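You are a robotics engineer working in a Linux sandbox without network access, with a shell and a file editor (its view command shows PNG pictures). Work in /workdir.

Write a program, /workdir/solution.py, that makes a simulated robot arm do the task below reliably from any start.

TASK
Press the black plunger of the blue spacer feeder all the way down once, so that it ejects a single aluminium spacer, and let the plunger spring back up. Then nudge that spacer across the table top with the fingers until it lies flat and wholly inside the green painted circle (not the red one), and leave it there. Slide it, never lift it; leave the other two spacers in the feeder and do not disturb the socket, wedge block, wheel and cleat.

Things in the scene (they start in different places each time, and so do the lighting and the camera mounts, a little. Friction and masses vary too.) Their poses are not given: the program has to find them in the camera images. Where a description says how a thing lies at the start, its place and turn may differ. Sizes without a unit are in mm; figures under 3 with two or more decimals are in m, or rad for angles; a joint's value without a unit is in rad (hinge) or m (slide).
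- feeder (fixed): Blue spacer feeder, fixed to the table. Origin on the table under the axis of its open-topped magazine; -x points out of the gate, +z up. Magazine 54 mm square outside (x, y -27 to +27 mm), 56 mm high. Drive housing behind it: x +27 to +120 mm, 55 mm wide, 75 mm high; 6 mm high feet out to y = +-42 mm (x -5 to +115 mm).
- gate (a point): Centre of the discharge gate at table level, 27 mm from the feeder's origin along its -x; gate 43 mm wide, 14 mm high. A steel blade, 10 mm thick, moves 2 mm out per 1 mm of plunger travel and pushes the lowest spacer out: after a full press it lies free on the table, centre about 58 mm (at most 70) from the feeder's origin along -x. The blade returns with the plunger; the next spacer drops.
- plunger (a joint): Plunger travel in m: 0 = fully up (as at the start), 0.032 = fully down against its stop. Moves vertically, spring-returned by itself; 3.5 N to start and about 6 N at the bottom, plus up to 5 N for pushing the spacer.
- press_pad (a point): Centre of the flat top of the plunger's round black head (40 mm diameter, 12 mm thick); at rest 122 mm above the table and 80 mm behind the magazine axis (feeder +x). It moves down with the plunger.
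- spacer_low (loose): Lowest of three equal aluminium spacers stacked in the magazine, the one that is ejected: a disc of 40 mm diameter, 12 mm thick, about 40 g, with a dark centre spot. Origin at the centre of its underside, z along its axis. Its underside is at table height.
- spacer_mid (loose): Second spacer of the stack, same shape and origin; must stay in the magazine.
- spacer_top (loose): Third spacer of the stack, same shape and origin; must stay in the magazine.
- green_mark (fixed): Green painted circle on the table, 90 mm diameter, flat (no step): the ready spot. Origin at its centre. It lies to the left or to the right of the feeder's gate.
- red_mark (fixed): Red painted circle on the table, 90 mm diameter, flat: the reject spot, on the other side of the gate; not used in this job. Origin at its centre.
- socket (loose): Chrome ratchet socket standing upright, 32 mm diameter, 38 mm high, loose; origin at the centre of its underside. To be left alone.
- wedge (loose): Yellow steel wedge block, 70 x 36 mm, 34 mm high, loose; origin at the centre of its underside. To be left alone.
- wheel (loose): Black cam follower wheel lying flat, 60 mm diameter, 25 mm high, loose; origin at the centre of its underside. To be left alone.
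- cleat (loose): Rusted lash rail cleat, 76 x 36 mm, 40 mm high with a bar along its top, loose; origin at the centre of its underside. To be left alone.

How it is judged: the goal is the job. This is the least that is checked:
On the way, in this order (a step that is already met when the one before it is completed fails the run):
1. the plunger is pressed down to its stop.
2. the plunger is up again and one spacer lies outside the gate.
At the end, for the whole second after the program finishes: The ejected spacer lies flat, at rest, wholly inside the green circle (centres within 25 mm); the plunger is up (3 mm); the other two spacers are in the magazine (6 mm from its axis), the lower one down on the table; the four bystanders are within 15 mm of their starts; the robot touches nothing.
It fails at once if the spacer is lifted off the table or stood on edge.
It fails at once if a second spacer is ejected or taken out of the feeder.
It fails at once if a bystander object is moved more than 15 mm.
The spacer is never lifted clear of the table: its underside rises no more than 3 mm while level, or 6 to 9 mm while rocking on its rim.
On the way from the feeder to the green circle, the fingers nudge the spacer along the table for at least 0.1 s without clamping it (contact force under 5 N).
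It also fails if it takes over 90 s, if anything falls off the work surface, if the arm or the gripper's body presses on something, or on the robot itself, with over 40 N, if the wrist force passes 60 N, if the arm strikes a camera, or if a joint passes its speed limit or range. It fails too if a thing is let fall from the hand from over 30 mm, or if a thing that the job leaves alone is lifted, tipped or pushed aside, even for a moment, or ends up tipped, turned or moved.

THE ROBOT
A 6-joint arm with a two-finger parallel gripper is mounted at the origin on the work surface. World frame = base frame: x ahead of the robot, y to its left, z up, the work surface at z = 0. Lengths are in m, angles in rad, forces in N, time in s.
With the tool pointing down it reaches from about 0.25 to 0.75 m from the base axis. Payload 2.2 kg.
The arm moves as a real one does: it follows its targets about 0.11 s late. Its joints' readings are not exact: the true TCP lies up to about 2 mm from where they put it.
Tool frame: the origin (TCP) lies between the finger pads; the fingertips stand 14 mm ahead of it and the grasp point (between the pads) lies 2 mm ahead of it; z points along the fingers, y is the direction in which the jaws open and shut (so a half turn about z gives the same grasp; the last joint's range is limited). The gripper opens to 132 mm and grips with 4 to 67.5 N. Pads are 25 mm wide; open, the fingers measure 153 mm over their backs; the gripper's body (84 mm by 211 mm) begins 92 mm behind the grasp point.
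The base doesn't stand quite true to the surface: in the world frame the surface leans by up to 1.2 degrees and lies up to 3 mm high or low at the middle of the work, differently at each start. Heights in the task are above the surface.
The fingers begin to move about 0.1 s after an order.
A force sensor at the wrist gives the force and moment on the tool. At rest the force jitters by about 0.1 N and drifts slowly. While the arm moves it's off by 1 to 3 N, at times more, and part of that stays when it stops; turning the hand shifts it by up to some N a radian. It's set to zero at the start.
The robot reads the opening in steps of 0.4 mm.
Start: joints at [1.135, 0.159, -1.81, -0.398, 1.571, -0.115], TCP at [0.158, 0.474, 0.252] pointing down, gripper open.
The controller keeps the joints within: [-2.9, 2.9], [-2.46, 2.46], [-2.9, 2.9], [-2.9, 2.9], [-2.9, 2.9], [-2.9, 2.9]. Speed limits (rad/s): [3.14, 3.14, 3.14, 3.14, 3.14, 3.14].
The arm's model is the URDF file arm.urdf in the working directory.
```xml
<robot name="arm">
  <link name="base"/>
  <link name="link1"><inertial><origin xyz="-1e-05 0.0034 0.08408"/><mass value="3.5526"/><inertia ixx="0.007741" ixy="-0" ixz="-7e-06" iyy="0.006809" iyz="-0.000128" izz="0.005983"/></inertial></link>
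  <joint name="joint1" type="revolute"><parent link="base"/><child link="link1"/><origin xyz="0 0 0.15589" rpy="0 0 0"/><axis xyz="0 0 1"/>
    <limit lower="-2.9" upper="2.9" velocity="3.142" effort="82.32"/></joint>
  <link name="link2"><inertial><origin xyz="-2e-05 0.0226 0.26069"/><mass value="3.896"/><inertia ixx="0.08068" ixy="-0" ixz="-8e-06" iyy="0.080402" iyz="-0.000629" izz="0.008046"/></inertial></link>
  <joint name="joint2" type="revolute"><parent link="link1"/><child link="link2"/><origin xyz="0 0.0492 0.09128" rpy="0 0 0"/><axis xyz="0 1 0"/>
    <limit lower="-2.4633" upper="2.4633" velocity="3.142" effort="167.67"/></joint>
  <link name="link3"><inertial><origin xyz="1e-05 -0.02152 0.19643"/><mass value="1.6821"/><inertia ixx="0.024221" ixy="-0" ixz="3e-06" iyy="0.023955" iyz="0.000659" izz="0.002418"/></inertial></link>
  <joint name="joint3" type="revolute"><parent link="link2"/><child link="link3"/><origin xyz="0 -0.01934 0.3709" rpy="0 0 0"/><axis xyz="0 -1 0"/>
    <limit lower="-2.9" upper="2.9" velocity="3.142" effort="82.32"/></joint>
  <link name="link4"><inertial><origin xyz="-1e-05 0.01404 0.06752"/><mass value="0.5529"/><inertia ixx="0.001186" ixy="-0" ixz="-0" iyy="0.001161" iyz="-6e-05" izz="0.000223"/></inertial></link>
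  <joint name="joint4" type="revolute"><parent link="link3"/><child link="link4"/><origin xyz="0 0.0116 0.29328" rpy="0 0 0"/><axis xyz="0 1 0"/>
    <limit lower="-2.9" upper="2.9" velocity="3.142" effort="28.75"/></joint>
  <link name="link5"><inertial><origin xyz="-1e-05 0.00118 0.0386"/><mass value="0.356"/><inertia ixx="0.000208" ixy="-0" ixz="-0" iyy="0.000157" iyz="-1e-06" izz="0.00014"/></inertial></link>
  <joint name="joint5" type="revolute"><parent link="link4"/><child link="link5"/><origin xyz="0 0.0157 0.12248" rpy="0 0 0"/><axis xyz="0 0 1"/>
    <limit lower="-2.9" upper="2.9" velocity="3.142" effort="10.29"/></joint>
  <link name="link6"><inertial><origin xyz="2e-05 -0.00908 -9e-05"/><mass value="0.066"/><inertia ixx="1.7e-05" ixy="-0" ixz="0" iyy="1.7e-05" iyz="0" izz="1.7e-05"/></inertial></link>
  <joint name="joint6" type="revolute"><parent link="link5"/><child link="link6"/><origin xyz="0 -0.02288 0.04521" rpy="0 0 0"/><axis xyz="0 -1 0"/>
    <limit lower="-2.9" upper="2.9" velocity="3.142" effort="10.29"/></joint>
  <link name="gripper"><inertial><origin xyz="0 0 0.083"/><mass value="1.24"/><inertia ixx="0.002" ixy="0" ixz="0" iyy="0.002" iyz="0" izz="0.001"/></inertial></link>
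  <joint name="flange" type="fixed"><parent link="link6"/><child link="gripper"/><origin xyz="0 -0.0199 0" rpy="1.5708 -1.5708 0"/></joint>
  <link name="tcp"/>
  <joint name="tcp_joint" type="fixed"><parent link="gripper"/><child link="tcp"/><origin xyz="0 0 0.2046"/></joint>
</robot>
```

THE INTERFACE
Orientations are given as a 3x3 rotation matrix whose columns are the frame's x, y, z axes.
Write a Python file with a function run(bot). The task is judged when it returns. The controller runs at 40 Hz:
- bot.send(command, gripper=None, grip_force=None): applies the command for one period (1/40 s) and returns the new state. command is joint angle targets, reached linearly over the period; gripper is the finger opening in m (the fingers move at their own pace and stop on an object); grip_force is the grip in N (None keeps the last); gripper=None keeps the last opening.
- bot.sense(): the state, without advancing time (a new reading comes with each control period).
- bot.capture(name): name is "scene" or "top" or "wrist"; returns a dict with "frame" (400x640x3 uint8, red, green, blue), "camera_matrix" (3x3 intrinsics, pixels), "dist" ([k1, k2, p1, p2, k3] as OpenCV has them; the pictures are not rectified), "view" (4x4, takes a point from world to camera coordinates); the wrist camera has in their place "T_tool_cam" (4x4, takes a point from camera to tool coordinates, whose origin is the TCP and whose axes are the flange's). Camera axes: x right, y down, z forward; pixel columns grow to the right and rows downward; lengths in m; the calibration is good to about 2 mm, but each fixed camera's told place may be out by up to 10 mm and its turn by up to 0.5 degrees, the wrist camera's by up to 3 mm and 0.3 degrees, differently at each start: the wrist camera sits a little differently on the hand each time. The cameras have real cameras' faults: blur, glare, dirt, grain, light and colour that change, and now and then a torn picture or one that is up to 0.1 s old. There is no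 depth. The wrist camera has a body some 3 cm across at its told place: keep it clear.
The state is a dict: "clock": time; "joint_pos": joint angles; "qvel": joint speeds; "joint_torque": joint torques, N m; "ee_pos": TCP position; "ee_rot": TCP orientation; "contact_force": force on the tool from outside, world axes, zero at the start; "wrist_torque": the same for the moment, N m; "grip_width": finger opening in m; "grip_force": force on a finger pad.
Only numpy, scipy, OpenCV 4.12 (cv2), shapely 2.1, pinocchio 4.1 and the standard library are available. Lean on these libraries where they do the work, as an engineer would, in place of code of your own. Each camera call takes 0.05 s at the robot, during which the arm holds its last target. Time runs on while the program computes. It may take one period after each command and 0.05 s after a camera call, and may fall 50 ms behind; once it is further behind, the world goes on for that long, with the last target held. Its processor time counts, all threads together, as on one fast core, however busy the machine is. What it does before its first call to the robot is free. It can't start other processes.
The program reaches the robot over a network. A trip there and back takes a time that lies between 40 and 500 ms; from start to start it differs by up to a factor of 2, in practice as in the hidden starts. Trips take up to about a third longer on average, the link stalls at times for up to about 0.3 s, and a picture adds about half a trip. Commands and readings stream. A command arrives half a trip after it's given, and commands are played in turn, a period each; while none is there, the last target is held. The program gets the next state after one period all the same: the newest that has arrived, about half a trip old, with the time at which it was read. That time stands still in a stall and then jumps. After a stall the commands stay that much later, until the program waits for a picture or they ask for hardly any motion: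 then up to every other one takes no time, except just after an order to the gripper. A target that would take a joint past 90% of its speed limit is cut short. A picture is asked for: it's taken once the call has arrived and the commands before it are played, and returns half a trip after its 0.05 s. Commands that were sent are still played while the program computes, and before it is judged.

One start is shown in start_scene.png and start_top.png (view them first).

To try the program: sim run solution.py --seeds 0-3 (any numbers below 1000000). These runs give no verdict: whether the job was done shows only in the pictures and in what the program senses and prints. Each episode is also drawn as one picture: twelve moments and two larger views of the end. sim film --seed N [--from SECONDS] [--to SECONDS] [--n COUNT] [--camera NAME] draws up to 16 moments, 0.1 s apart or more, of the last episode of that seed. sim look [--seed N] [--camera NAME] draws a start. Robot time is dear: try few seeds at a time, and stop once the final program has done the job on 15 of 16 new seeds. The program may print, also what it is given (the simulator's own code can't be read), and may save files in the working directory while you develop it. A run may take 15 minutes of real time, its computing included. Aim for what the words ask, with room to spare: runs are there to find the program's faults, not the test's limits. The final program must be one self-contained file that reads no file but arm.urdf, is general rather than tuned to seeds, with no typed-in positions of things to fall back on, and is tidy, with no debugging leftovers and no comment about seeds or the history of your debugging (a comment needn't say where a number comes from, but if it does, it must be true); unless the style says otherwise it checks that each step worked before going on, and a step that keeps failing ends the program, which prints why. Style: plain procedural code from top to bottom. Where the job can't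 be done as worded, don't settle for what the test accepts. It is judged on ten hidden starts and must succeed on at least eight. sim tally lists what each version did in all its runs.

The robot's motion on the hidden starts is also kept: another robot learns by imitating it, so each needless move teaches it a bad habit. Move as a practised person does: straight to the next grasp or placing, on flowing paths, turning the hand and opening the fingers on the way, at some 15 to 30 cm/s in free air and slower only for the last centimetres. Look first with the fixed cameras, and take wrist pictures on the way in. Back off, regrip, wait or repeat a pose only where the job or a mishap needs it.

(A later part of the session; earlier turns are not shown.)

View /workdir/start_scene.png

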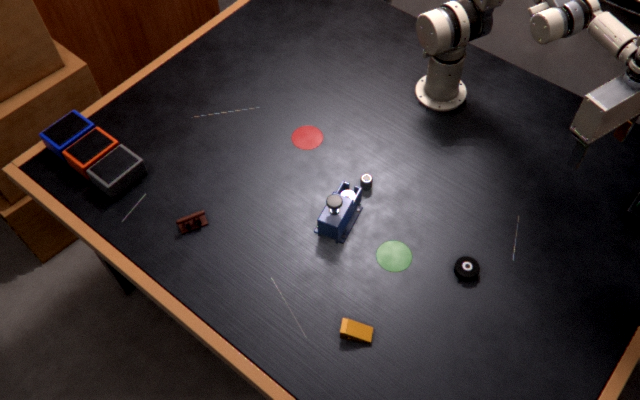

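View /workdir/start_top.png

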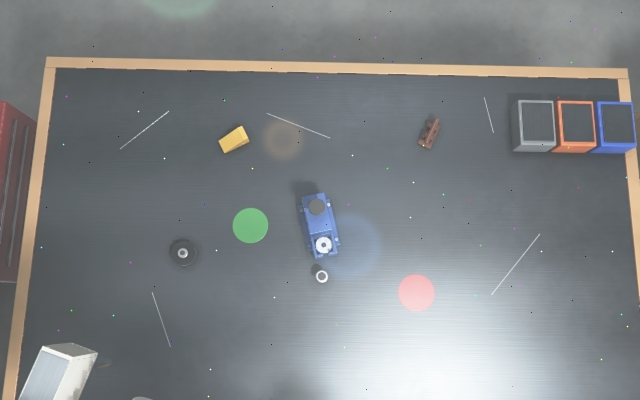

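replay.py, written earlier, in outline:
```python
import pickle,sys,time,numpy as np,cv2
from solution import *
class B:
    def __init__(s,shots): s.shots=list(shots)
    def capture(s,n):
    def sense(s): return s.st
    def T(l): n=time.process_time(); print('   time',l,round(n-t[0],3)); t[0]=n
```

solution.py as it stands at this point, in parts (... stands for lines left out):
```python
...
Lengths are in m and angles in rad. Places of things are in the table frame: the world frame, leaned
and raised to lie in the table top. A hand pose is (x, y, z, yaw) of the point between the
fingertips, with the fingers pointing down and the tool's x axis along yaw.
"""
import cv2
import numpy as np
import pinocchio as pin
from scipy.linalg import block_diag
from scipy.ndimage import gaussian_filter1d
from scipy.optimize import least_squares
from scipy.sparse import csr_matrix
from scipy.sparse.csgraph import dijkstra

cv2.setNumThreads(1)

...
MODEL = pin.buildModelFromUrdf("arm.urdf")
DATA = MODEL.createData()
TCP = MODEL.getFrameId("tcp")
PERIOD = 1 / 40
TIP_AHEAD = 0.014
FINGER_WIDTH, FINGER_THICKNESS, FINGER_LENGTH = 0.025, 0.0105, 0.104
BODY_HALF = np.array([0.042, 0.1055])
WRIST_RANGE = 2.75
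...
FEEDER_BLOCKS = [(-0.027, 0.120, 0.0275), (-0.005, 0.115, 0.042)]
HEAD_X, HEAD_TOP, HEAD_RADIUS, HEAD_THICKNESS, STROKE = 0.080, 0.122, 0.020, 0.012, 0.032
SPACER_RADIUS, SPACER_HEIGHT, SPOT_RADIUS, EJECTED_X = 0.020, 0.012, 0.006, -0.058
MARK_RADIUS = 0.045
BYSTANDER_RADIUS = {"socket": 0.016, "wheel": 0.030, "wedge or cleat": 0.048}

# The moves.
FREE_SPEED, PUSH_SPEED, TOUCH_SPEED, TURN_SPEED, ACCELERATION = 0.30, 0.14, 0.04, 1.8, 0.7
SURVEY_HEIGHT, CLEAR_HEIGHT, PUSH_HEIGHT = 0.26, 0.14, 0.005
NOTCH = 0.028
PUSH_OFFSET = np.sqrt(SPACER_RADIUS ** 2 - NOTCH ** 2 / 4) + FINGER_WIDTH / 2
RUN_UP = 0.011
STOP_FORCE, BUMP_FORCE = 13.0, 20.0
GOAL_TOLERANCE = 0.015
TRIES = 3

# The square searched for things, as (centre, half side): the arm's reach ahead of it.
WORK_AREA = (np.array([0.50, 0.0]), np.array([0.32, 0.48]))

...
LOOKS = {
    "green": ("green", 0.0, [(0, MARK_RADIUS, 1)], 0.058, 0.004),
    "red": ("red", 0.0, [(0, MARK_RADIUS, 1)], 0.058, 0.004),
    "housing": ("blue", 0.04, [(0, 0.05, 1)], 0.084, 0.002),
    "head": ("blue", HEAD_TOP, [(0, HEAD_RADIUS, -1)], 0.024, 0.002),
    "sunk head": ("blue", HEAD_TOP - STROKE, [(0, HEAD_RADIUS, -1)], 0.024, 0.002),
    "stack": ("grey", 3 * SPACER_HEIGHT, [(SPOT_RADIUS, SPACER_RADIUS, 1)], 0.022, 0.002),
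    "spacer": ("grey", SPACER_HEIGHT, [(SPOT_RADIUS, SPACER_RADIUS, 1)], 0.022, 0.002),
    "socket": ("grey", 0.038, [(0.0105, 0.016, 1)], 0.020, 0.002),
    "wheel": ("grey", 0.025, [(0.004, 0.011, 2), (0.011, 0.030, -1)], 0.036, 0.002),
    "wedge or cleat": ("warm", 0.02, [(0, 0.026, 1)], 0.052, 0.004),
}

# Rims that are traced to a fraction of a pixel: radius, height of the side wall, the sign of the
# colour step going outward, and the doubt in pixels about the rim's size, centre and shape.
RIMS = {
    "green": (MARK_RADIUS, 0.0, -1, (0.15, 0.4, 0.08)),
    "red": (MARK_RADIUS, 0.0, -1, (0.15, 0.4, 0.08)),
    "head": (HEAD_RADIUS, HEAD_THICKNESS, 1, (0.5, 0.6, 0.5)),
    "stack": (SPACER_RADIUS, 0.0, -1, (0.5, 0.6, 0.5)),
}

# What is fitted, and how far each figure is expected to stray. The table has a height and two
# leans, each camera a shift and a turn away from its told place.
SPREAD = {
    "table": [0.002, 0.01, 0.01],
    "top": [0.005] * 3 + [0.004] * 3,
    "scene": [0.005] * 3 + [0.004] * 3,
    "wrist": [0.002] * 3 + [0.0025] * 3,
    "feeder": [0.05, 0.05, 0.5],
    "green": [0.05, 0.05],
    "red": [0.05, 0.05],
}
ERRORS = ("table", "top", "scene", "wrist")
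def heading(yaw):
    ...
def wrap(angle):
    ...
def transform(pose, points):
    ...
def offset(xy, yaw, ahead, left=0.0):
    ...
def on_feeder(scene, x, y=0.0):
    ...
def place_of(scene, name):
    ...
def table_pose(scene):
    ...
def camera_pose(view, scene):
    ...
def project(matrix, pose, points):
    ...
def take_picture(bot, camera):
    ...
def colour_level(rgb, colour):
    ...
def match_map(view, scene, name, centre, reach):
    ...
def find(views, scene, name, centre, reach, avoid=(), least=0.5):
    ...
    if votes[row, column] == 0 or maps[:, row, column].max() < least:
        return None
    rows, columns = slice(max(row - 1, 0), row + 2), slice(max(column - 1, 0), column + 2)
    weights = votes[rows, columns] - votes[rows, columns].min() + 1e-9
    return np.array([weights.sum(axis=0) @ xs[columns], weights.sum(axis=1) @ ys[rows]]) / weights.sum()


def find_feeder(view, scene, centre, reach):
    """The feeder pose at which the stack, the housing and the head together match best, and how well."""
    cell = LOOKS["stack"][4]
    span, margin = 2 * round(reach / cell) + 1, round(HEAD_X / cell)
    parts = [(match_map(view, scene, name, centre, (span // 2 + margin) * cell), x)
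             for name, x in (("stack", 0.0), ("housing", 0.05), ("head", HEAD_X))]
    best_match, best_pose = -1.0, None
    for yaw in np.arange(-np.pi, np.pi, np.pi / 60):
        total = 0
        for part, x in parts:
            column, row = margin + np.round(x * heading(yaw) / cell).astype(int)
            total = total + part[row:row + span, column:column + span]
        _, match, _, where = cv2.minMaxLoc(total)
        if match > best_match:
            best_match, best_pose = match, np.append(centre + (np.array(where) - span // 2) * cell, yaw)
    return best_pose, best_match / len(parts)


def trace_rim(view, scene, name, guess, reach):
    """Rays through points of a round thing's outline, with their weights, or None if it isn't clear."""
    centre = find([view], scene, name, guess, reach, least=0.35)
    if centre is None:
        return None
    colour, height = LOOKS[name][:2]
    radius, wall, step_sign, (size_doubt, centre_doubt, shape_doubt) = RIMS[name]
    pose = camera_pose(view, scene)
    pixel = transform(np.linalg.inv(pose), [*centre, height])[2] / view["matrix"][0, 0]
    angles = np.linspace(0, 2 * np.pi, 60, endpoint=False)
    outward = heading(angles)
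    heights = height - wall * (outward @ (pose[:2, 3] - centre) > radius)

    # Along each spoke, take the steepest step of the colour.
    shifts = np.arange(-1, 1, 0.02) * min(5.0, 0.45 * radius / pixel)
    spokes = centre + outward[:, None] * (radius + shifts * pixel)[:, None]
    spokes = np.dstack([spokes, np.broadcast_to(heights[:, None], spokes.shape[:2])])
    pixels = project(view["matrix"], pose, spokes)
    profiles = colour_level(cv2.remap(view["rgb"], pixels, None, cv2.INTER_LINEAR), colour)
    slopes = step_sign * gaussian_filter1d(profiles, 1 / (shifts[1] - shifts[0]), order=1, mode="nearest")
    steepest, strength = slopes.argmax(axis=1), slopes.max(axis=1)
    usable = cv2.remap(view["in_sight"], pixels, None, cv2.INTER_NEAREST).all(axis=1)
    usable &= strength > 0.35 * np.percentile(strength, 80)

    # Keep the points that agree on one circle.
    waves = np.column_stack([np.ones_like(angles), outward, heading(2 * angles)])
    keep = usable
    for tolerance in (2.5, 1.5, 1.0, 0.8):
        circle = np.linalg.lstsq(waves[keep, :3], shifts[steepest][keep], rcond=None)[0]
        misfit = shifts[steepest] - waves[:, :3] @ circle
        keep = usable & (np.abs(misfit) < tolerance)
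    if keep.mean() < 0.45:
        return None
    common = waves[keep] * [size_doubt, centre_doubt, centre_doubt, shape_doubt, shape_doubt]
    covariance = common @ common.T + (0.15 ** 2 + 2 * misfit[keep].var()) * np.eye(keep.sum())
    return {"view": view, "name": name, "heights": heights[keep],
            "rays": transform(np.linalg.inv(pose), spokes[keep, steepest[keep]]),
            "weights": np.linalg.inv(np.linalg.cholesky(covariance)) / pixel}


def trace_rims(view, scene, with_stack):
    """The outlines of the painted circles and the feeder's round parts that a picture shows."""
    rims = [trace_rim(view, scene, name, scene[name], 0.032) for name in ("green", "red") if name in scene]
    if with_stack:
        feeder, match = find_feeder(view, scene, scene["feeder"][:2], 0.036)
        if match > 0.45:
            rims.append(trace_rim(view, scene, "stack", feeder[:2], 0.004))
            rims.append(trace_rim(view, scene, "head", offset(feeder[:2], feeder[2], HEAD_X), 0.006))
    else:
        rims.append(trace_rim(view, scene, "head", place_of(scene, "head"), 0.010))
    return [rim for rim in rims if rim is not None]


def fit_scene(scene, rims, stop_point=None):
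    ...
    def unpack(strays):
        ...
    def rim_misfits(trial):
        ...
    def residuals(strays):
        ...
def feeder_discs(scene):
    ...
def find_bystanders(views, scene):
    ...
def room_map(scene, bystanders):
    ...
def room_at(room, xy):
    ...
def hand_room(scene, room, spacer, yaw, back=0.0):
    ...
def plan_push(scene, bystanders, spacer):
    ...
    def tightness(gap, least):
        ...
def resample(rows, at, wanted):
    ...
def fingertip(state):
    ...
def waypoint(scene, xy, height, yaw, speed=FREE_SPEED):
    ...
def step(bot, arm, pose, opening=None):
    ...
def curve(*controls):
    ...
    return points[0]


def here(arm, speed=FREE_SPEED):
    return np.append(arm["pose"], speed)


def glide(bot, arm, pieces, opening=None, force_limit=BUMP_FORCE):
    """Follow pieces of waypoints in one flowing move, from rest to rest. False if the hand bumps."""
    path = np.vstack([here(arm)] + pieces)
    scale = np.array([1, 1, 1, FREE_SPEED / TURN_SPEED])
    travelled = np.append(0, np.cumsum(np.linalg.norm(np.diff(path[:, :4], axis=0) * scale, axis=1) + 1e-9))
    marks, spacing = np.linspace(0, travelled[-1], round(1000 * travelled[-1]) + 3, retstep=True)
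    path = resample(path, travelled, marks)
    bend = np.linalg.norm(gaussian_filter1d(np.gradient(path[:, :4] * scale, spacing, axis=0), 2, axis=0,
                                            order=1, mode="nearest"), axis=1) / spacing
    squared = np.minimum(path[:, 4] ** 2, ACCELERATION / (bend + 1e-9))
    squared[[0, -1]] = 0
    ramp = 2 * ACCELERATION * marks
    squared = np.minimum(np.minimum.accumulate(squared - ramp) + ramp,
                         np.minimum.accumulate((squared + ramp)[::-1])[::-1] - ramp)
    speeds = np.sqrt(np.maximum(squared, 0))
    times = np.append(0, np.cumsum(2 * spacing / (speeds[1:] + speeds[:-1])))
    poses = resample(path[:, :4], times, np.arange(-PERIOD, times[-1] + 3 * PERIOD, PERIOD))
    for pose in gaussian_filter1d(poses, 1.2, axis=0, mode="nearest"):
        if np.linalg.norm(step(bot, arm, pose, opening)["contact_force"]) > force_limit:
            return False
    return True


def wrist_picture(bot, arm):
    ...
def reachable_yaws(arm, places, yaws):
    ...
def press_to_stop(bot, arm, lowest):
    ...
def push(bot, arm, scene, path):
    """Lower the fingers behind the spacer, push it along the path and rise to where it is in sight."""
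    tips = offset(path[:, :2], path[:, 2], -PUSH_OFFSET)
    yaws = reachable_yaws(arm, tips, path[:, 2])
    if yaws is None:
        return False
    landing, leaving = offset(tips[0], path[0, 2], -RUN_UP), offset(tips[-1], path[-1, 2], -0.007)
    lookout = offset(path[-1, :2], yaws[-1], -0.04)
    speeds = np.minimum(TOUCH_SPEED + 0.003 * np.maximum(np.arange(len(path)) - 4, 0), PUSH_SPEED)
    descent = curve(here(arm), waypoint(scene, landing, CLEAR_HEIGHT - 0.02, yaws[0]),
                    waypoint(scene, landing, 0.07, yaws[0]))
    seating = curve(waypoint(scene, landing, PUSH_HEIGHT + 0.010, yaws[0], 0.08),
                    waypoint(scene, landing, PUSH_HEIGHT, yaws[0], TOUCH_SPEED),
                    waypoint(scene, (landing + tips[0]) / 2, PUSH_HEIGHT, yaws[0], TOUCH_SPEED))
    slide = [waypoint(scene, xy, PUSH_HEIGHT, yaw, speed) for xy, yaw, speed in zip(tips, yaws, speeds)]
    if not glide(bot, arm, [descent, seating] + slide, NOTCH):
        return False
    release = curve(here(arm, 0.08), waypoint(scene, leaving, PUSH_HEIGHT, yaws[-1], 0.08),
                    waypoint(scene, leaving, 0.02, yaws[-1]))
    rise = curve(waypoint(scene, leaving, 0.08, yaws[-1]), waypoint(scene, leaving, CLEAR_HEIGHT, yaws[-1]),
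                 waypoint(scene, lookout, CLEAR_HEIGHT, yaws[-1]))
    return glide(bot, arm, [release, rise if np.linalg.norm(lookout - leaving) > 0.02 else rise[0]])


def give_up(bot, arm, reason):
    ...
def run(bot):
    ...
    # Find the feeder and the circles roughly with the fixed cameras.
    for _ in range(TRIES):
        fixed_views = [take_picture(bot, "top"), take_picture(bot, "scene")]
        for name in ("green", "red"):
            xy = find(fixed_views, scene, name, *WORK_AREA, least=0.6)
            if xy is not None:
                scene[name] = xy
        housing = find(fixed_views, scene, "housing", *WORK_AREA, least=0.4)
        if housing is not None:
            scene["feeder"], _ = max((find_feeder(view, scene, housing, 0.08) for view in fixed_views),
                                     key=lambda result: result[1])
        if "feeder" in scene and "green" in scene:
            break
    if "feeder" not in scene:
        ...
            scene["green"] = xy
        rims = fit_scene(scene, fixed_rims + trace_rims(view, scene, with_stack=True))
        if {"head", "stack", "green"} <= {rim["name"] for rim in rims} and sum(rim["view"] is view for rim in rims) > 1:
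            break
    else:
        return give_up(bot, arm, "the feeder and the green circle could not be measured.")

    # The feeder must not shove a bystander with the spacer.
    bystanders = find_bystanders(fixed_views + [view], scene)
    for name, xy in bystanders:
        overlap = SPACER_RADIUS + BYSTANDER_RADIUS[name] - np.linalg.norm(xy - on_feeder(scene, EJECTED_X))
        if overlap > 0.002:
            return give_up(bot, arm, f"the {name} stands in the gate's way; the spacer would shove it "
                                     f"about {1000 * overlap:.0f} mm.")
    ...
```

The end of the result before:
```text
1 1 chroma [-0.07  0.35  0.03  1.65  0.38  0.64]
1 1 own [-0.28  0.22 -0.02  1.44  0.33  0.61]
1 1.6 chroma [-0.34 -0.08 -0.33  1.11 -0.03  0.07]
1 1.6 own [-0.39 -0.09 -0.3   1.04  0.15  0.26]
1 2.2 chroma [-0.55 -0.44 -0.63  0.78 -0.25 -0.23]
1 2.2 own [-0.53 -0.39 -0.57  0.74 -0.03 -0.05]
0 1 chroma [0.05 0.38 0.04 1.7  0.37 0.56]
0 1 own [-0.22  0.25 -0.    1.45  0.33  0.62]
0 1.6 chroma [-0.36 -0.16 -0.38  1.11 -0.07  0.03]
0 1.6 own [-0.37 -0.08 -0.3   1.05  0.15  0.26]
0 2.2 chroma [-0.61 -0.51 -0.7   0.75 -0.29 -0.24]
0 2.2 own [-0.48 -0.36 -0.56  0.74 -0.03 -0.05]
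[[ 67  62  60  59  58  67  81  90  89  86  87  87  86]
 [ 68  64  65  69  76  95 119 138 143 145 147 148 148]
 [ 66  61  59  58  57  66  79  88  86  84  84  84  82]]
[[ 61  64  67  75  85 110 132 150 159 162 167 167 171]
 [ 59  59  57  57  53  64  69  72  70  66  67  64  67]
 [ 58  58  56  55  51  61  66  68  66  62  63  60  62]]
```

```bash
cd /workdir; python3 - <<'E'
s=open('solution.py').read()
def rep(a,b):
    global s
    assert s.count(a)==1,a
    s=s.replace(a,b)
rep("from scipy.linalg import block_diag\n","")
rep('''# Rims that are traced to a fraction of a pixel: radius, height of the side wall, the sign of the
# colour step going outward, and the doubt in pixels about the rim's size, centre and shape.
RIMS = {
    "green": (MARK_RADIUS, 0.0, -1, (0.15, 0.4, 0.08)),
    "red": (MARK_RADIUS, 0.0, -1, (0.15, 0.4, 0.08)),
    "head": (HEAD_RADIUS, HEAD_THICKNESS, 1, (0.5, 0.6, 0.5)),
    "stack": (SPACER_RADIUS, 0.0, -1, (0.5, 0.6, 0.5)),
}''','''# Rims that are traced to a fraction of a pixel: radius, height of the side wall, and the doubt in
# pixels about the rim's size, centre and shape. The stack's rim is that of its dark centre spot.
RIMS = {
    "green": (MARK_RADIUS, 0.0, (0.15, 0.3, 0.08)),
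    "red": (MARK_RADIUS, 0.0, (0.15, 0.3, 0.08)),
    "head": (HEAD_RADIUS, HEAD_THICKNESS, (0.6, 0.6, 0.5)),
    "stack": (SPOT_RADIUS, 0.0, (1.0, 0.5, 0.5)),
}''')
rep('''    colour, height = LOOKS[name][:2]
    radius, wall, step_sign, (size_doubt''','''    height = LOOKS[name][1]
    radius, wall, (size_doubt''')
rep('''    # Along each spoke, take the steepest step of the colour.
    shifts = np.arange(-1, 1, 0.02) * min(5.0, 0.45 * radius / pixel)''','''    # Along each spoke, take the steepest step of the colour, with the camera's gamma undone.
    shifts = np.arange(-1, 1, 0.02) * min(5.0, 0.8 * radius / pixel)''')
rep('''    profiles = colour_level(cv2.remap(view["rgb"], pixels, None, cv2.INTER_LINEAR), colour)
    slopes = step_sign * gaussian_filter1d(profiles, 1 / (shifts[1] - shifts[0]), order=1, mode="nearest")
    steepest, strength = slopes.argmax(axis=1), slopes.max(axis=1)
    usable = cv2.remap(view["in_sight"], pixels, None, cv2.INTER_NEAREST).all(axis=1)
    usable &= strength > 0.35 * np.percentile(strength, 80)
''','''    profiles = cv2.remap(view["rgb"], pixels, None, cv2.INTER_LINEAR) ** 2.2
    slopes = gaussian_filter1d(profiles, 1 / (shifts[1] - shifts[0]), axis=1, order=1, mode="nearest")
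    steepest = np.linalg.norm(slopes, axis=2).argmax(axis=1)
    usable = cv2.remap(view["in_sight"], pixels, None, cv2.INTER_NEAREST).all(axis=1)
    usable &= np.abs(shifts[steepest]) < 0.75 * shifts[-1]
''')
rep('''def find_feeder(view, scene, centre, reach):
    """The feeder pose at which the stack, the housing and the head together match best, and how well."""''','''def find_feeder(view, scene, centre, reach, yaws):
    """The feeder pose at which the stack, the housing and the head together match best, or None."""''')
rep('''    best_match, best_pose = -1.0, None
    for yaw in np.arange(-np.pi, np.pi, np.pi / 60):''','''    best_match, best_pose = 0.4 * len(parts), None
    for yaw in yaws:''')
rep("    return best_pose, best_match / len(parts)\n","    return best_pose\n")
rep('''        feeder, match = find_feeder(view, scene, scene["feeder"][:2], 0.036)
        if match > 0.45:''','''        feeder = find_feeder(view, scene, scene["feeder"][:2], 0.03, scene["feeder"][2] + np.linspace(-0.05, 0.05, 5))
        if feeder is not None:''')
a=s.index('        housing = find(fixed_views'); b=s.index('    # The feeder must not shove')
s=s[:a]+'''        housing = find(fixed_views, scene, "housing", *WORK_AREA, least=0.45)
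        if housing is not None and "green" in scene:
            break
    if housing is None:
        return give_up(bot, arm, "the fixed cameras do not show the feeder.")

    # On the way to the plunger, pass where the wrist camera has the feeder and both circles in sight.
    yaw = np.arctan2(housing[1], housing[0])
    sideways = [0.0] + [(scene[name] - housing) @ heading(yaw + np.pi / 2) for name in ("green", "red") if name in scene]
    survey = offset(housing, yaw, -0.06, (min(sideways) + max(sideways)) / 2)
    if not glide(bot, arm, [waypoint(scene, survey, SURVEY_HEIGHT, yaw)], opening=0.0):
        return give_up(bot, arm, "the hand bumped into something on the way to the feeder.")
    for _ in range(TRIES):
        view = wrist_picture(bot, arm)
        green = scene["green"] if "green" in scene else find([view], scene, "green", *WORK_AREA, least=0.6)
        feeder = find_feeder(view, scene, housing, 0.09, np.linspace(-np.pi, np.pi, 120))
        if green is None or feeder is None:
            continue
        scene.update(green=green, feeder=feeder)
        rims = [rim for each in fixed_views + [view] for rim in trace_rims(each, scene, with_stack=True)]
        rims = fit_scene(scene, rims)
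        if {"head", "stack", "green"} <= {rim["name"] for rim in rims} and sum(rim["view"] is view for rim in rims) > 1:
            break
    else:
        return give_up(bot, arm, "the feeder and the green circle could not be measured.")

'''+s[b:]
rep('''def glide(bot, arm, pieces, opening=None, force_limit=BUMP_FORCE):
    """Follow pieces of waypoints in one flowing move, from rest to rest. False if the hand bumps."""''','''def glide(bot, arm, pieces, opening=None, force_limit=BUMP_FORCE, skim=False):
    """Follow pieces of waypoints in one flowing move, from rest to rest. False if the hand bumps.

    When skimming, the hand gives way upward as long as the fingertips feel the table.
    """''')
rep('''    for pose in gaussian_filter1d(poses, 1.2, axis=0, mode="nearest"):
        if np.linalg.norm(step(bot, arm, pose, opening)["contact_force"]) > force_limit:
            return False
''','''    resting_force, lift = np.array(bot.sense()["contact_force"]), 0.0
    for pose in gaussian_filter1d(poses, 1.2, axis=0, mode="nearest"):
        force = step(bot, arm, pose + [0, 0, lift, 0], opening)["contact_force"] - resting_force
        if np.linalg.norm(force) > force_limit:
            return False
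        if skim and force[2] > SKIM_FORCE:
            lift = min(lift + 0.0002, 0.004)
''')
rep("STOP_FORCE, BUMP_FORCE = 13.0, 20.0","SKIM_FORCE, STOP_FORCE, BUMP_FORCE = 6.0, 13.0, 25.0")
rep("0.26, 0.14, 0.005","0.26, 0.14, 0.0045")
rep("+ slide, NOTCH):","+ slide, NOTCH, skim=True):")
open('solution.py','w').write(s)
E
cat > devtail.py <<'E'

import pickle, time, os, sys
_run=run; _fit=fit_scene; _plan=plan_push; _step=step
LOG=dict(shots=[],log=[],plans=[],touch=[]); G={}
def fit_scene(scene,rims,stop_point=None):
    r=_fit(scene,rims,stop_point); G['scene']=scene; LOG['stop']=stop_point
    print('fit',len(rims),'->',' '.join(x['view']['camera'][0]+':'+x['name'][0]+str(len(x['rays'])) for x in r),'table',scene['table'],'wrist',scene['wrist']); return r
def plan_push(scene,by,sp):
    p=_plan(scene,by,sp); LOG['plans'].append(({k:v.copy() for k,v in scene.items()},list(by),sp,p)); return p
def step(bot,arm,pose,opening=None):
    s=_step(bot,arm,pose,opening); G['arm']=arm; LOG['log'].append((sys._getframe(1).f_code.co_name,np.array(pose[:4]),s)); return s
class Rec:
    def __init__(s,b): s.b=b; s.send=b.send; s.sense=b.sense
    def capture(s,n):
        c=s.b.capture(n); LOG['shots'].append((n,c,s.b.sense())); return c
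def run(bot):
    np.set_printoptions(precision=4,suppress=True,linewidth=200)
    try:
        _run(Rec(bot)); LOG['n']=len(LOG['log']); print('clock',bot.sense()['clock'])
        if TOUCH and LOG['plans'] and LOG['plans'][0][3] is not None:
            scene,_,_,p=LOG['plans'][0]; arm=G['arm']; tips=offset(p[:,:2],p[:,2],-PUSH_OFFSET); ys=reachable_yaws(arm,tips,p[:,2])
            for k in (-20,10):
                glide(bot,arm,[curve(here(arm),waypoint(scene,tips[k],.12,ys[k]),waypoint(scene,tips[k],.08,ys[k])),waypoint(scene,tips[k],.02,ys[k],.1),waypoint(scene,tips[k],.004,ys[k],.03)])
                for _ in range(8): s=step(bot,arm,arm['pose'])
                f0=s['contact_force'][2]
                for _ in range(120):
                    q=arm['pose'].copy(); q[2]=max(q[2]-.005*PERIOD,fingertip(s)[2]-.0015); s=step(bot,arm,q)
                    if s['contact_force'][2]-f0>3: break
                t=fingertip(s); LOG['touch'].append(t); print('touch err mm',round(1000*transform(np.linalg.inv(table_pose(scene)),t)[2],2))
                glide(bot,arm,[waypoint(scene,tips[k],.12,ys[k])],force_limit=99)
    finally:
        f=f'data/r_{time.time():.3f}.pkl'; pickle.dump(LOG,open(f,'wb')); print(f)
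E
cat > dev.sh <<'E'
#!/bin/bash
(cat solution.py; echo "TOUCH=$2"; cat devtail.py) > dev.py
sim run dev.py --seeds $1 | tee -a runs.txt
E
chmod +x dev.sh; ./dev.sh 0-1 1
```

```text
seed 0: ran (25.76 s, 0.36 s of it while the program computed)
  peaks (forces smoothed over 0.04 s; joint_speed as a share of its limit): {'wrist_N': 24.47, 'joint_speed': 0.54}
  printed:
    fit 11 -> t:g60 t:r46 t:s60 t:h49 s:g60 s:r45 s:s60 s:h39 w:g60 w:s60 w:h52 table [0.0011 0.0081 0.0045] wrist [ 0.0002 -0.0004  0.0011 -0.0001 -0.0014  0.001 ]
    fit 12 -> t:g60 t:r46 t:s60 t:h49 s:g60 s:r45 s:s60 s:h39 w:g60 w:s60 w:h52 w:h28 table [0.0031 0.009  0.0012] wrist [ 0.0007 -0.0017 -0.0005  0.0006 -0.0011  0.0011]
    Done: the spacer lies 0.8 mm from the centre of the green circle.
    clock 15.4667
    touch err mm -0.56
    touch err mm 0.04
    data/r_1799214759.782.pkl
seed 1: ran (23.22 s, 0.4 s of it while the program computed)
  peaks (forces smoothed over 0.04 s; joint_speed as a share of its limit): {'wrist_N': 22.02, 'joint_speed': 0.51}
  printed:
    fit 12 -> t:g60 t:r60 t:s60 t:h43 s:g60 s:r60 s:s60 s:h45 w:g52 w:r50 w:s60 w:h45 table [0.0009 0.0048 0.0143] wrist [-0.0009 -0.0004  0.0025  0.0016 -0.     -0.0004]
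    fit 13 -> t:g60 t:r60 t:s60 t:h43 s:g60 s:r60 s:s60 s:h45 w:g52 w:r50 w:s60 w:h45 w:h33 table [0.0015 0.0042 0.014 ] wrist [ 0.0014 -0.0006  0.0017  0.0022  0.0008 -0.0005]
    Done: the spacer lies 2.5 mm from the centre of the green circle.
    clock 14.4333
    touch err mm 1.4
    touch err mm 0.68
    data/r_1799214757.681.pkl
seed 0 drawn, picture: /workdir/pics/film_4_0.png
seed 1 drawn, picture: /workdir/pics/film_4_1.png
2 run
```

View /workdir/pics/film_4_0.png

```bash
cd /workdir; python3 -c "import matplotlib" ; cat > plot.py <<'E'
import pickle,sys,numpy as np,cv2
from solution import *
def plot(f):
    d=pickle.load(open(f,'rb')); L=d['log'][:d.get('n')]
    t=np.array([s['clock'] for _,_,s in L]); P=np.array([fingertip(s) for _,_,s in L]); F=np.array([s['contact_force'] for _,_,s in L])
    sc=d['plans'][0][0]; Z=transform(np.linalg.inv(table_pose(sc)),P)[:,2]
    v=np.array([np.linalg.norm((pin.computeFrameJacobian(MODEL,DATA,s['joint_pos'],TCP)@s['qvel'])[:3]) for _,_,s in L])
    im=np.full((640,1500,3),255,np.uint8)
    def line(y,y0,k,c): cv2.polylines(im,[np.column_stack([t*80,y0-k*y]).astype(np.int32)],False,c,1,cv2.LINE_AA)
    for x in range(19): cv2.line(im,(80*x,0),(80*x,640),(230,)*3); cv2.putText(im,str(x),(80*x,12),0,.4,(0,0,0))
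    for y in (170,320,370,420,560,510,460): cv2.line(im,(0,y),(1500,y),(200,)*3)
    line(v,170,500,(0,0,0)); line(Z,170,500,(0,150,0)); line(np.minimum(Z,.02),420,10000,(0,150,0))
    for i,c in enumerate([(0,0,255),(0,180,0),(255,0,0)]): line(F[:,i],560,5,c)
    ws=[c['frame'][...,::-1] for n,c,s in d['shots'] if n=='wrist'][:3]; ws+=[0*ws[0]]*(3-len(ws))
    return np.vstack([im,cv2.resize(np.hstack(ws),(1500,312),interpolation=cv2.INTER_AREA)])
cv2.imwrite('m0.png',np.vstack([plot(f) for f in sys.argv[1:]]))
E
python3 plot.py data/r_*
```

View /workdir/m0.png

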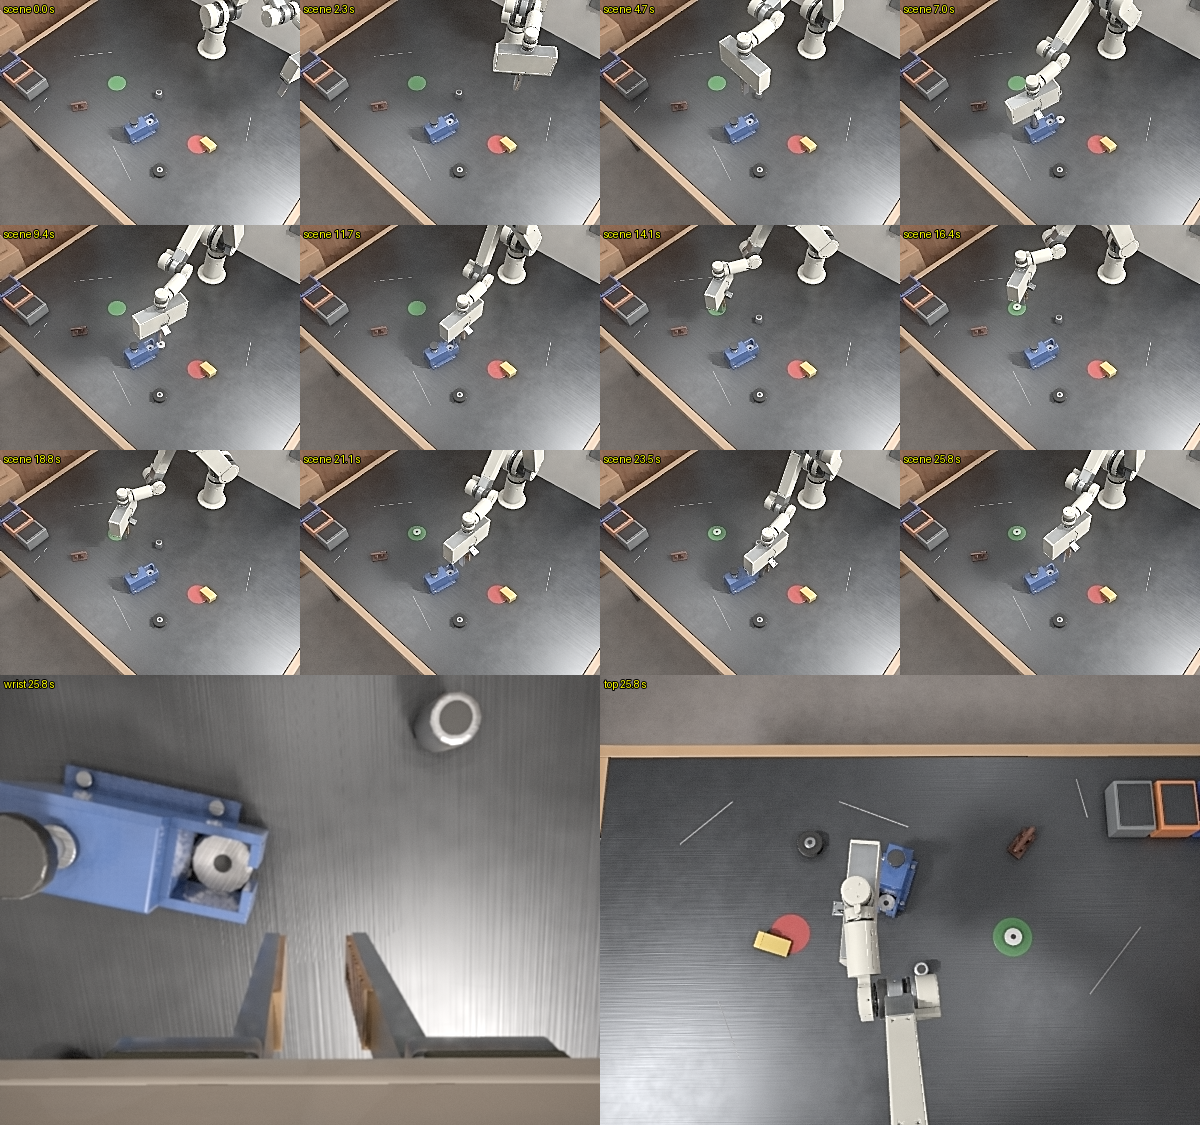

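```text
Traceback (most recent call last):
  File "<string>", line 1, in <module>
    import matplotlib
ModuleNotFoundError: No module named 'matplotlib'
```

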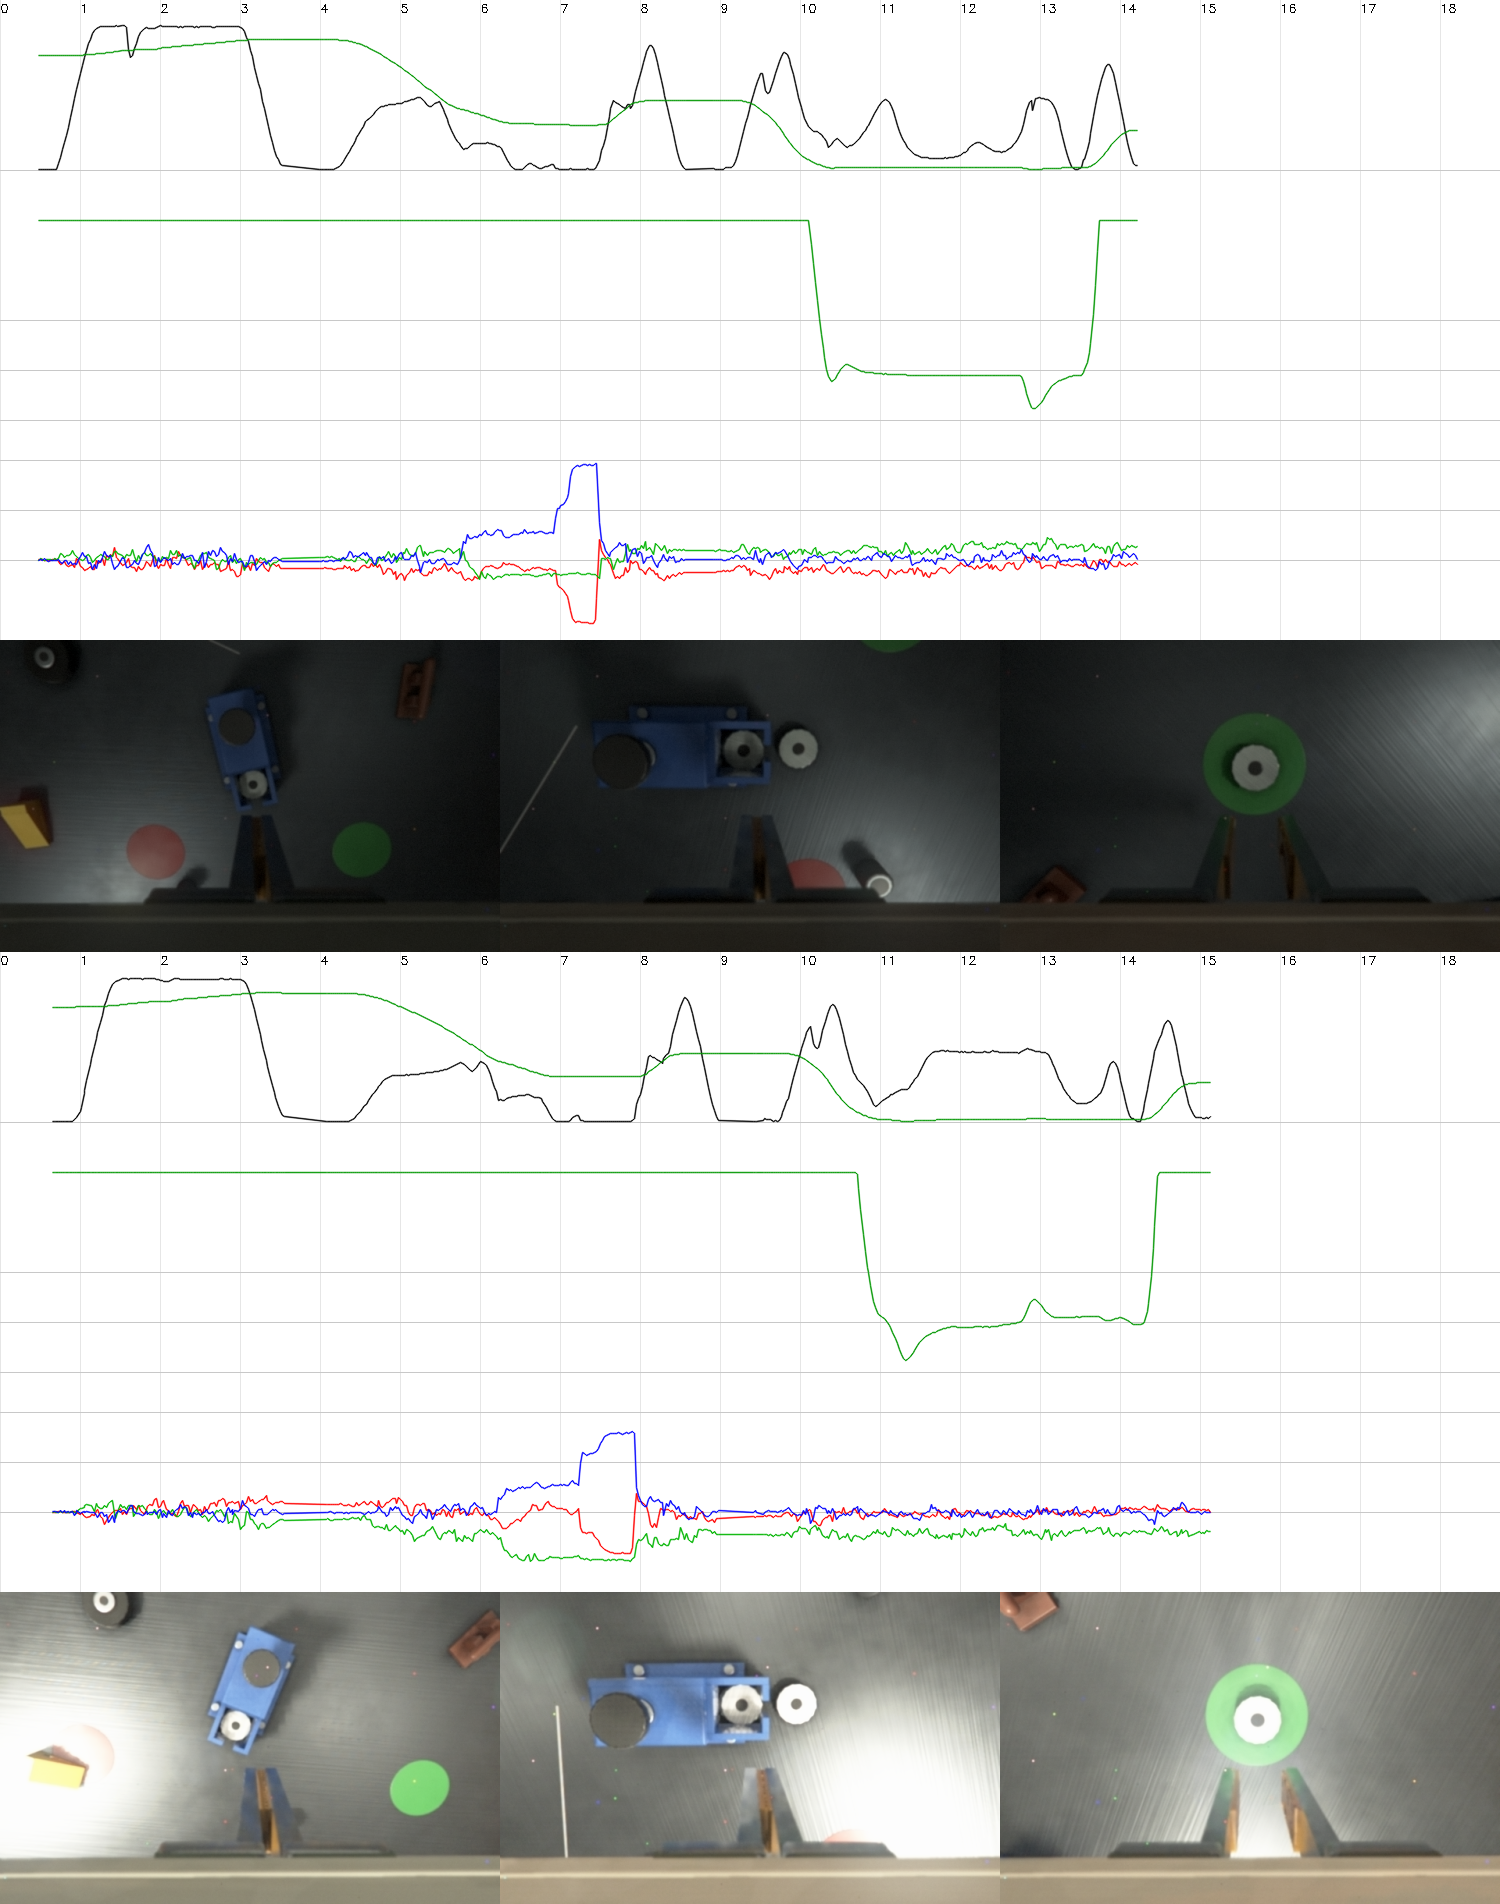

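```bash
cd /workdir; cat > t3.py <<'E'
import pickle,glob
from solution import *
np.set_printoptions(precision=1,suppress=True,linewidth=170)
for f,a,b in zip(sorted(glob.glob('data/r_*')),(12.4,10.7),(13.4,11.8)):
    d=pickle.load(open(f,'rb'))
    for _,p,s in d['log'][::2]:
        if a<s['clock']<b: print(round(s['clock'],2),p[:3]*1000,fingertip(s)*1000,(s['qvel']*100),s['joint_torque'][:4])
    print()
E
python3 t3.py
cat > layouts.py <<'E'
from replay import *
d={n:c for n,c in pickle.load(open('data/p0_0.pkl','rb'))}
out={};ims=[]
for s in list(range(80))+['start']:
    sh=dict(d['top']); sh['frame']=cv2.imread(f'looks/top_{s}.png' if s!='start' else 'start_top.png')[...,::-1].copy()
    v=take_picture(B([('top',sh,None)]),'top'); scene = {name: np.zeros(len(SPREAD[name])) for name in ERRORS}
    for n in('green','red'): scene[n]=find([v],scene,n,*WORK_AREA,least=.6)
    h=find([v],scene,'housing',*WORK_AREA,least=.45)
    if h is None or scene['green'] is None: print(s,'miss'); continue
    scene['feeder']=find_feeder(v,scene,h,.09,np.linspace(-np.pi,np.pi,120))
    if scene['feeder'] is None: print(s,'no feeder'); continue
    if abs(scene['feeder'][2])>.5: print(s,'yaw',scene['feeder'])
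    rims=fit_scene(scene,trace_rims(v,scene,True)); by=find_bystanders([v],scene)
    loc=lambda p:(np.array([heading(scene['feeder'][2]),heading(scene['feeder'][2]+np.pi/2)])@(p-scene['feeder'][:2])*1000).round()
    so=loc(dict(by)['socket'])
    if len(by)<4 or np.linalg.norm(so-[-58,0])<75 or len(rims)<4: print(s,len(rims),len(by),'socket',so,'gap',round(np.linalg.norm(so-[-58,0])-36),'green',loc(scene['green']))
    out[s]=(scene,by)
pickle.dump(out,open('layouts.pkl','wb'))
E
python3 layouts.py
```

```text
12.44 [ 557.4 -107.9    4.7] [ 557.4 -100.5    4.7] [-6.   1.7  4.5  2.7 -0.  74.8] [ -5.5 -12.5  12.9  -1.5]
12.49 [ 556.4 -110.5    4.7] [ 557.6 -102.3    4.7] [-5.9  1.7  4.1  2.3 -0.  74.9] [ -5.7 -12.7  12.8  -1.5]
12.54 [ 554.8 -113.5    4.7] [ 557.8 -104.1    4.7] [-6.1  1.2  3.1  1.9 -0.1 74.4] [ -5.9 -12.8  12.6  -1.5]
12.58 [ 552.3 -116.8    4.7] [ 557.8 -105.7    4.7] [-6.7  0.9  2.1  1.1 -0.  73.2] [ -6.1 -13.1  12.4  -1.5]
12.64 [ 548.8 -120.9    4.8] [ 557.5 -108.1    4.7] [-8.1 -0.  -0.2  0.1  0.  68.1] [ -6.6 -13.9  11.6  -1.7]
12.69 [ 544.3 -125.7    4.8] [ 557.  -110.6    4.7] [-9.8  0.   0.  -0.1  0.1 56.3] [ -6.9 -17.4   7.7  -2.3]
12.74 [ 539.5 -130.8    4.9] [ 556.4 -113.6    4.7] [-12.   -0.1  -0.3  -0.2   0.1  38.4] [ -7.2 -23.4   1.3  -3.6]
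12.79 [ 534.7 -135.9    4.9] [ 554.6 -117.     4.1] [-14.5   0.2 -10.8  -6.1  -0.2  19.6] [ -7.8 -33.4  -2.1  -4.9]
12.83 [ 529.9 -140.9    4.9] [ 551.7 -120.     2.9] [-17.7  -2.6 -21.6 -13.5   0.    4. ] [ -8.1 -40.2  -1.5  -4.8]
12.89 [ 525. -146.    5.] [ 545.8 -124.7    1.6] [-21.1  -9.  -29.7 -17.2  -0.   -2.3] [ -7.7 -40.3   0.9  -4.9]
12.94 [ 520.2 -151.     5. ] [ 540.6 -129.4    1.5] [-23.2 -11.5 -29.8 -17.9   0.7 -19.4] [ -7.8 -37.5   1.6  -4.6]
12.99 [ 515.8 -155.7    5.1] [ 535.4 -134.4    1.9] [-23.8 -12.6 -29.  -17.4  -0.  -21.9] [ -7.  -36.5   2.2  -4.9]
13.04 [ 512.3 -159.3    5.1] [ 530.4 -139.5    2.5] [-24.1 -12.2 -27.1 -17.6  -0.  -23.2] [ -6.8 -35.7   2.3  -4.8]
13.09 [ 510.1 -161.7    5.1] [ 525.7 -144.7    3.2] [-24.2 -11.4 -25.7 -17.2   0.1 -23.7] [ -6.7 -35.1   2.1  -4.8]
13.14 [ 509.  -162.8    5.1] [ 521.1 -149.9    3.8] [-23.5 -10.1 -24.  -15.8  -0.1 -23. ] [ -6.1 -34.4   2.3  -4.7]
13.19 [ 508.7 -163.2    5.2] [ 516.7 -154.6    4.3] [-20.9  -8.9 -20.9 -13.3  -0.1 -20.1] [ -4.9 -33.5   3.   -4.7]
13.24 [ 508.7 -163.1    5.2] [ 513.  -158.5    4.5] [-16.5  -6.5 -15.9 -10.    0.  -15.3] [ -3.8 -32.8   3.7  -4.7]
13.28 [ 509.  -162.8    5.2] [ 510.8 -160.9    4.7] [-11.7  -4.7 -10.9  -6.9  -0.  -11. ] [ -3.3 -32.6   3.9  -4.6]
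13.34 [ 510.1 -161.7    5.8] [ 508.9 -163.     4.9] [-5.2 -2.  -4.7 -3.6  0.1 -5.4] [ -3.4 -32.7   3.7  -4.6]
13.39 [ 511.6 -160.1    7.9] [ 508.5 -163.7    5. ] [-1.3 -0.7 -1.2 -1.6  0.  -2.3] [ -4.  -33.1   3.2  -4.6]

10.72 [528.8 116.1   8.6] [531.1 122.9  23.9] [ -0.1  22.3  -2.4 -25.   -0.1  -2.1] [  4.9 -11.2   3.1  -4.8]
10.76 [528.5 114.1   8.6] [531.1 122.9  20.5] [  0.   19.9  -2.2 -20.7  -0.   -2.1] [  3.8 -11.9   2.7  -4.7]
10.82 [527.8 112.3   8.6] [530.7 122.8  16.2] [ -0.1  15.4  -3.  -15.7   0.   -4.2] [  0.5 -13.8   2.4  -4.7]
10.85 [526.8 110.6   8.6] [530.3 122.8  14.1] [ -0.   12.2  -3.7 -12.6  -0.   -5.1] [ -2.3 -14.8   2.4  -4.7]
10.92 [525.7 108.7   8.6] [529.2 122.6  11.2] [-1.2  5.5 -4.3 -7.1  0.3 -6.6] [ -7.4 -15.4   2.6  -4.7]
10.97 [524.5 106.6   8.6] [528.7 121.7  10.2] [-5.   1.7 -4.2 -5.  -0.1 -7.2] [ -7.4 -14.2   2.6  -4.7]
11.02 [523.  104.2   8.5] [528.5 119.9   9.7] [-7.4 -0.1 -4.3 -4.3  0.1 -7.1] [ -6.8 -13.5   2.3  -4.7]
11.05 [521.3 101.4   8.5] [528.4 118.5   9.5] [-8.1  0.1 -5.1 -4.5 -0.1 -7.1] [ -6.4 -15.2   1.7  -4.6]
11.12 [519.4  98.1   8.5] [527.6 115.4   8.8] [-8.2 -0.1 -8.1 -5.4 -0.  -6.6] [ -6.  -20.3   1.3  -4.7]
11.16 [517.1  94.2   8.4] [526.7 113.5   8.1] [-7.8 -0.3 -9.5 -6.2 -0.8 -6.5] [ -6.  -24.3   1.4  -4.6]
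11.22 [514.6  89.7   8.4] [525.  110.7   6.9] [ -8.3  -0.  -11.5  -7.   -0.1  -7. ] [ -6.4 -31.5   1.4  -4.7]
11.27 [512.   84.3   8.4] [523.3 108.3   5.8] [ -9.   -1.1 -13.1  -7.7  -0.1  -8.1] [ -6.5 -37.2   1.3  -4.7]
11.32 [509.7  78.    8.3] [521.6 105.6   5.2] [ -9.9  -4.6 -14.9  -9.4  -0.1  -9.2] [ -6.7 -37.5   1.3  -4.9]
11.37 [508.   71.3   8.3] [520.1 102.6   5.4] [-11.3  -7.4 -16.9 -11.1  -0.1 -10.6] [ -7.  -36.5   1.   -4.8]
11.42 [507.   64.3   8.2] [518.6  99.3   6. ] [-12.8  -8.7 -19.2 -13.1  -0.6 -12.7] [ -7.3 -35.7   0.7  -4.8]
11.47 [506.3  57.4   8.1] [516.8  95.4   6.6] [-15.   -9.5 -21.7 -14.7  -0.  -15. ] [ -7.6 -35.1   0.5  -4.8]
11.52 [505.8  50.4   8.1] [514.7  91.    7.1] [-18.   -9.8 -24.  -15.9  -0.1 -18. ] [ -8.2 -34.5   0.6  -4.8]
11.57 [505.2  43.4   8. ] [512.3  85.8   7.4] [-21.2  -9.7 -24.8 -16.   -0.  -21.2] [ -8.5 -33.7   1.3  -4.8]
11.62 [504.7  36.4   7.9] [509.9  79.8   7.6] [-24.2  -8.4 -22.6 -14.5  -0.  -24.1] [ -8.4 -32.7   2.3  -4.7]
11.66 [504.2  29.5   7.9] [508.3  74.3   7.7] [-26.2  -6.9 -19.  -12.3   0.2 -25.6] [ -8.1 -32.2   2.8  -4.7]
11.71 [503.6  22.5   7.8] [507.   67.5   7.8] [-27.5  -5.1 -14.2 -10.   -0.1 -26.7] [ -7.7 -32.1   2.8  -4.7]
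11.77 [503.1  15.5   7.8] [506.2  59.3   7.9] [-28.1  -3.7 -10.6  -7.9  -0.  -27.4] [ -7.5 -32.3   2.3  -4.7]

6 4 4 socket [-100.  -55.] gap 33 green [-77. 126.]
11 miss
18 miss
22 4 4 socket [-95.  51.] gap 27 green [-10. 166.]
23 3 4 socket [-220.  101.] gap 155 green [-141.  257.]
25 4 3 socket [-179.  -57.] gap 98 green [ -29. -242.]
29 4 4 socket [-93.  17.] gap 3 green [ 50. 200.]
37 4 3 socket [-106.   79.] gap 56 green [ 13. 227.]
44 4 3 socket [-120. -104.] gap 85 green [-101. -286.]
48 4 4 socket [-130.    2.] gap 36 green [-22. 179.]
49 4 4 socket [-106.   12.] gap 13 green [-35. 160.]
61 3 4 socket [-230. -133.] gap 181 green [-134.  123.]
65 4 4 socket [-57.  69.] gap 33 green [ 10. 255.]
75 4 4 socket [-76.  36.] gap 4 green [  12. -137.]
78 4 4 socket [-101.   23.] gap 13 green [  24. -226.]
79 4 4 socket [-98.   3.] gap 4 green [ 58. -97.]
start 4 4 socket [-74.  20.] gap -10 green [ 90. 171.]
```

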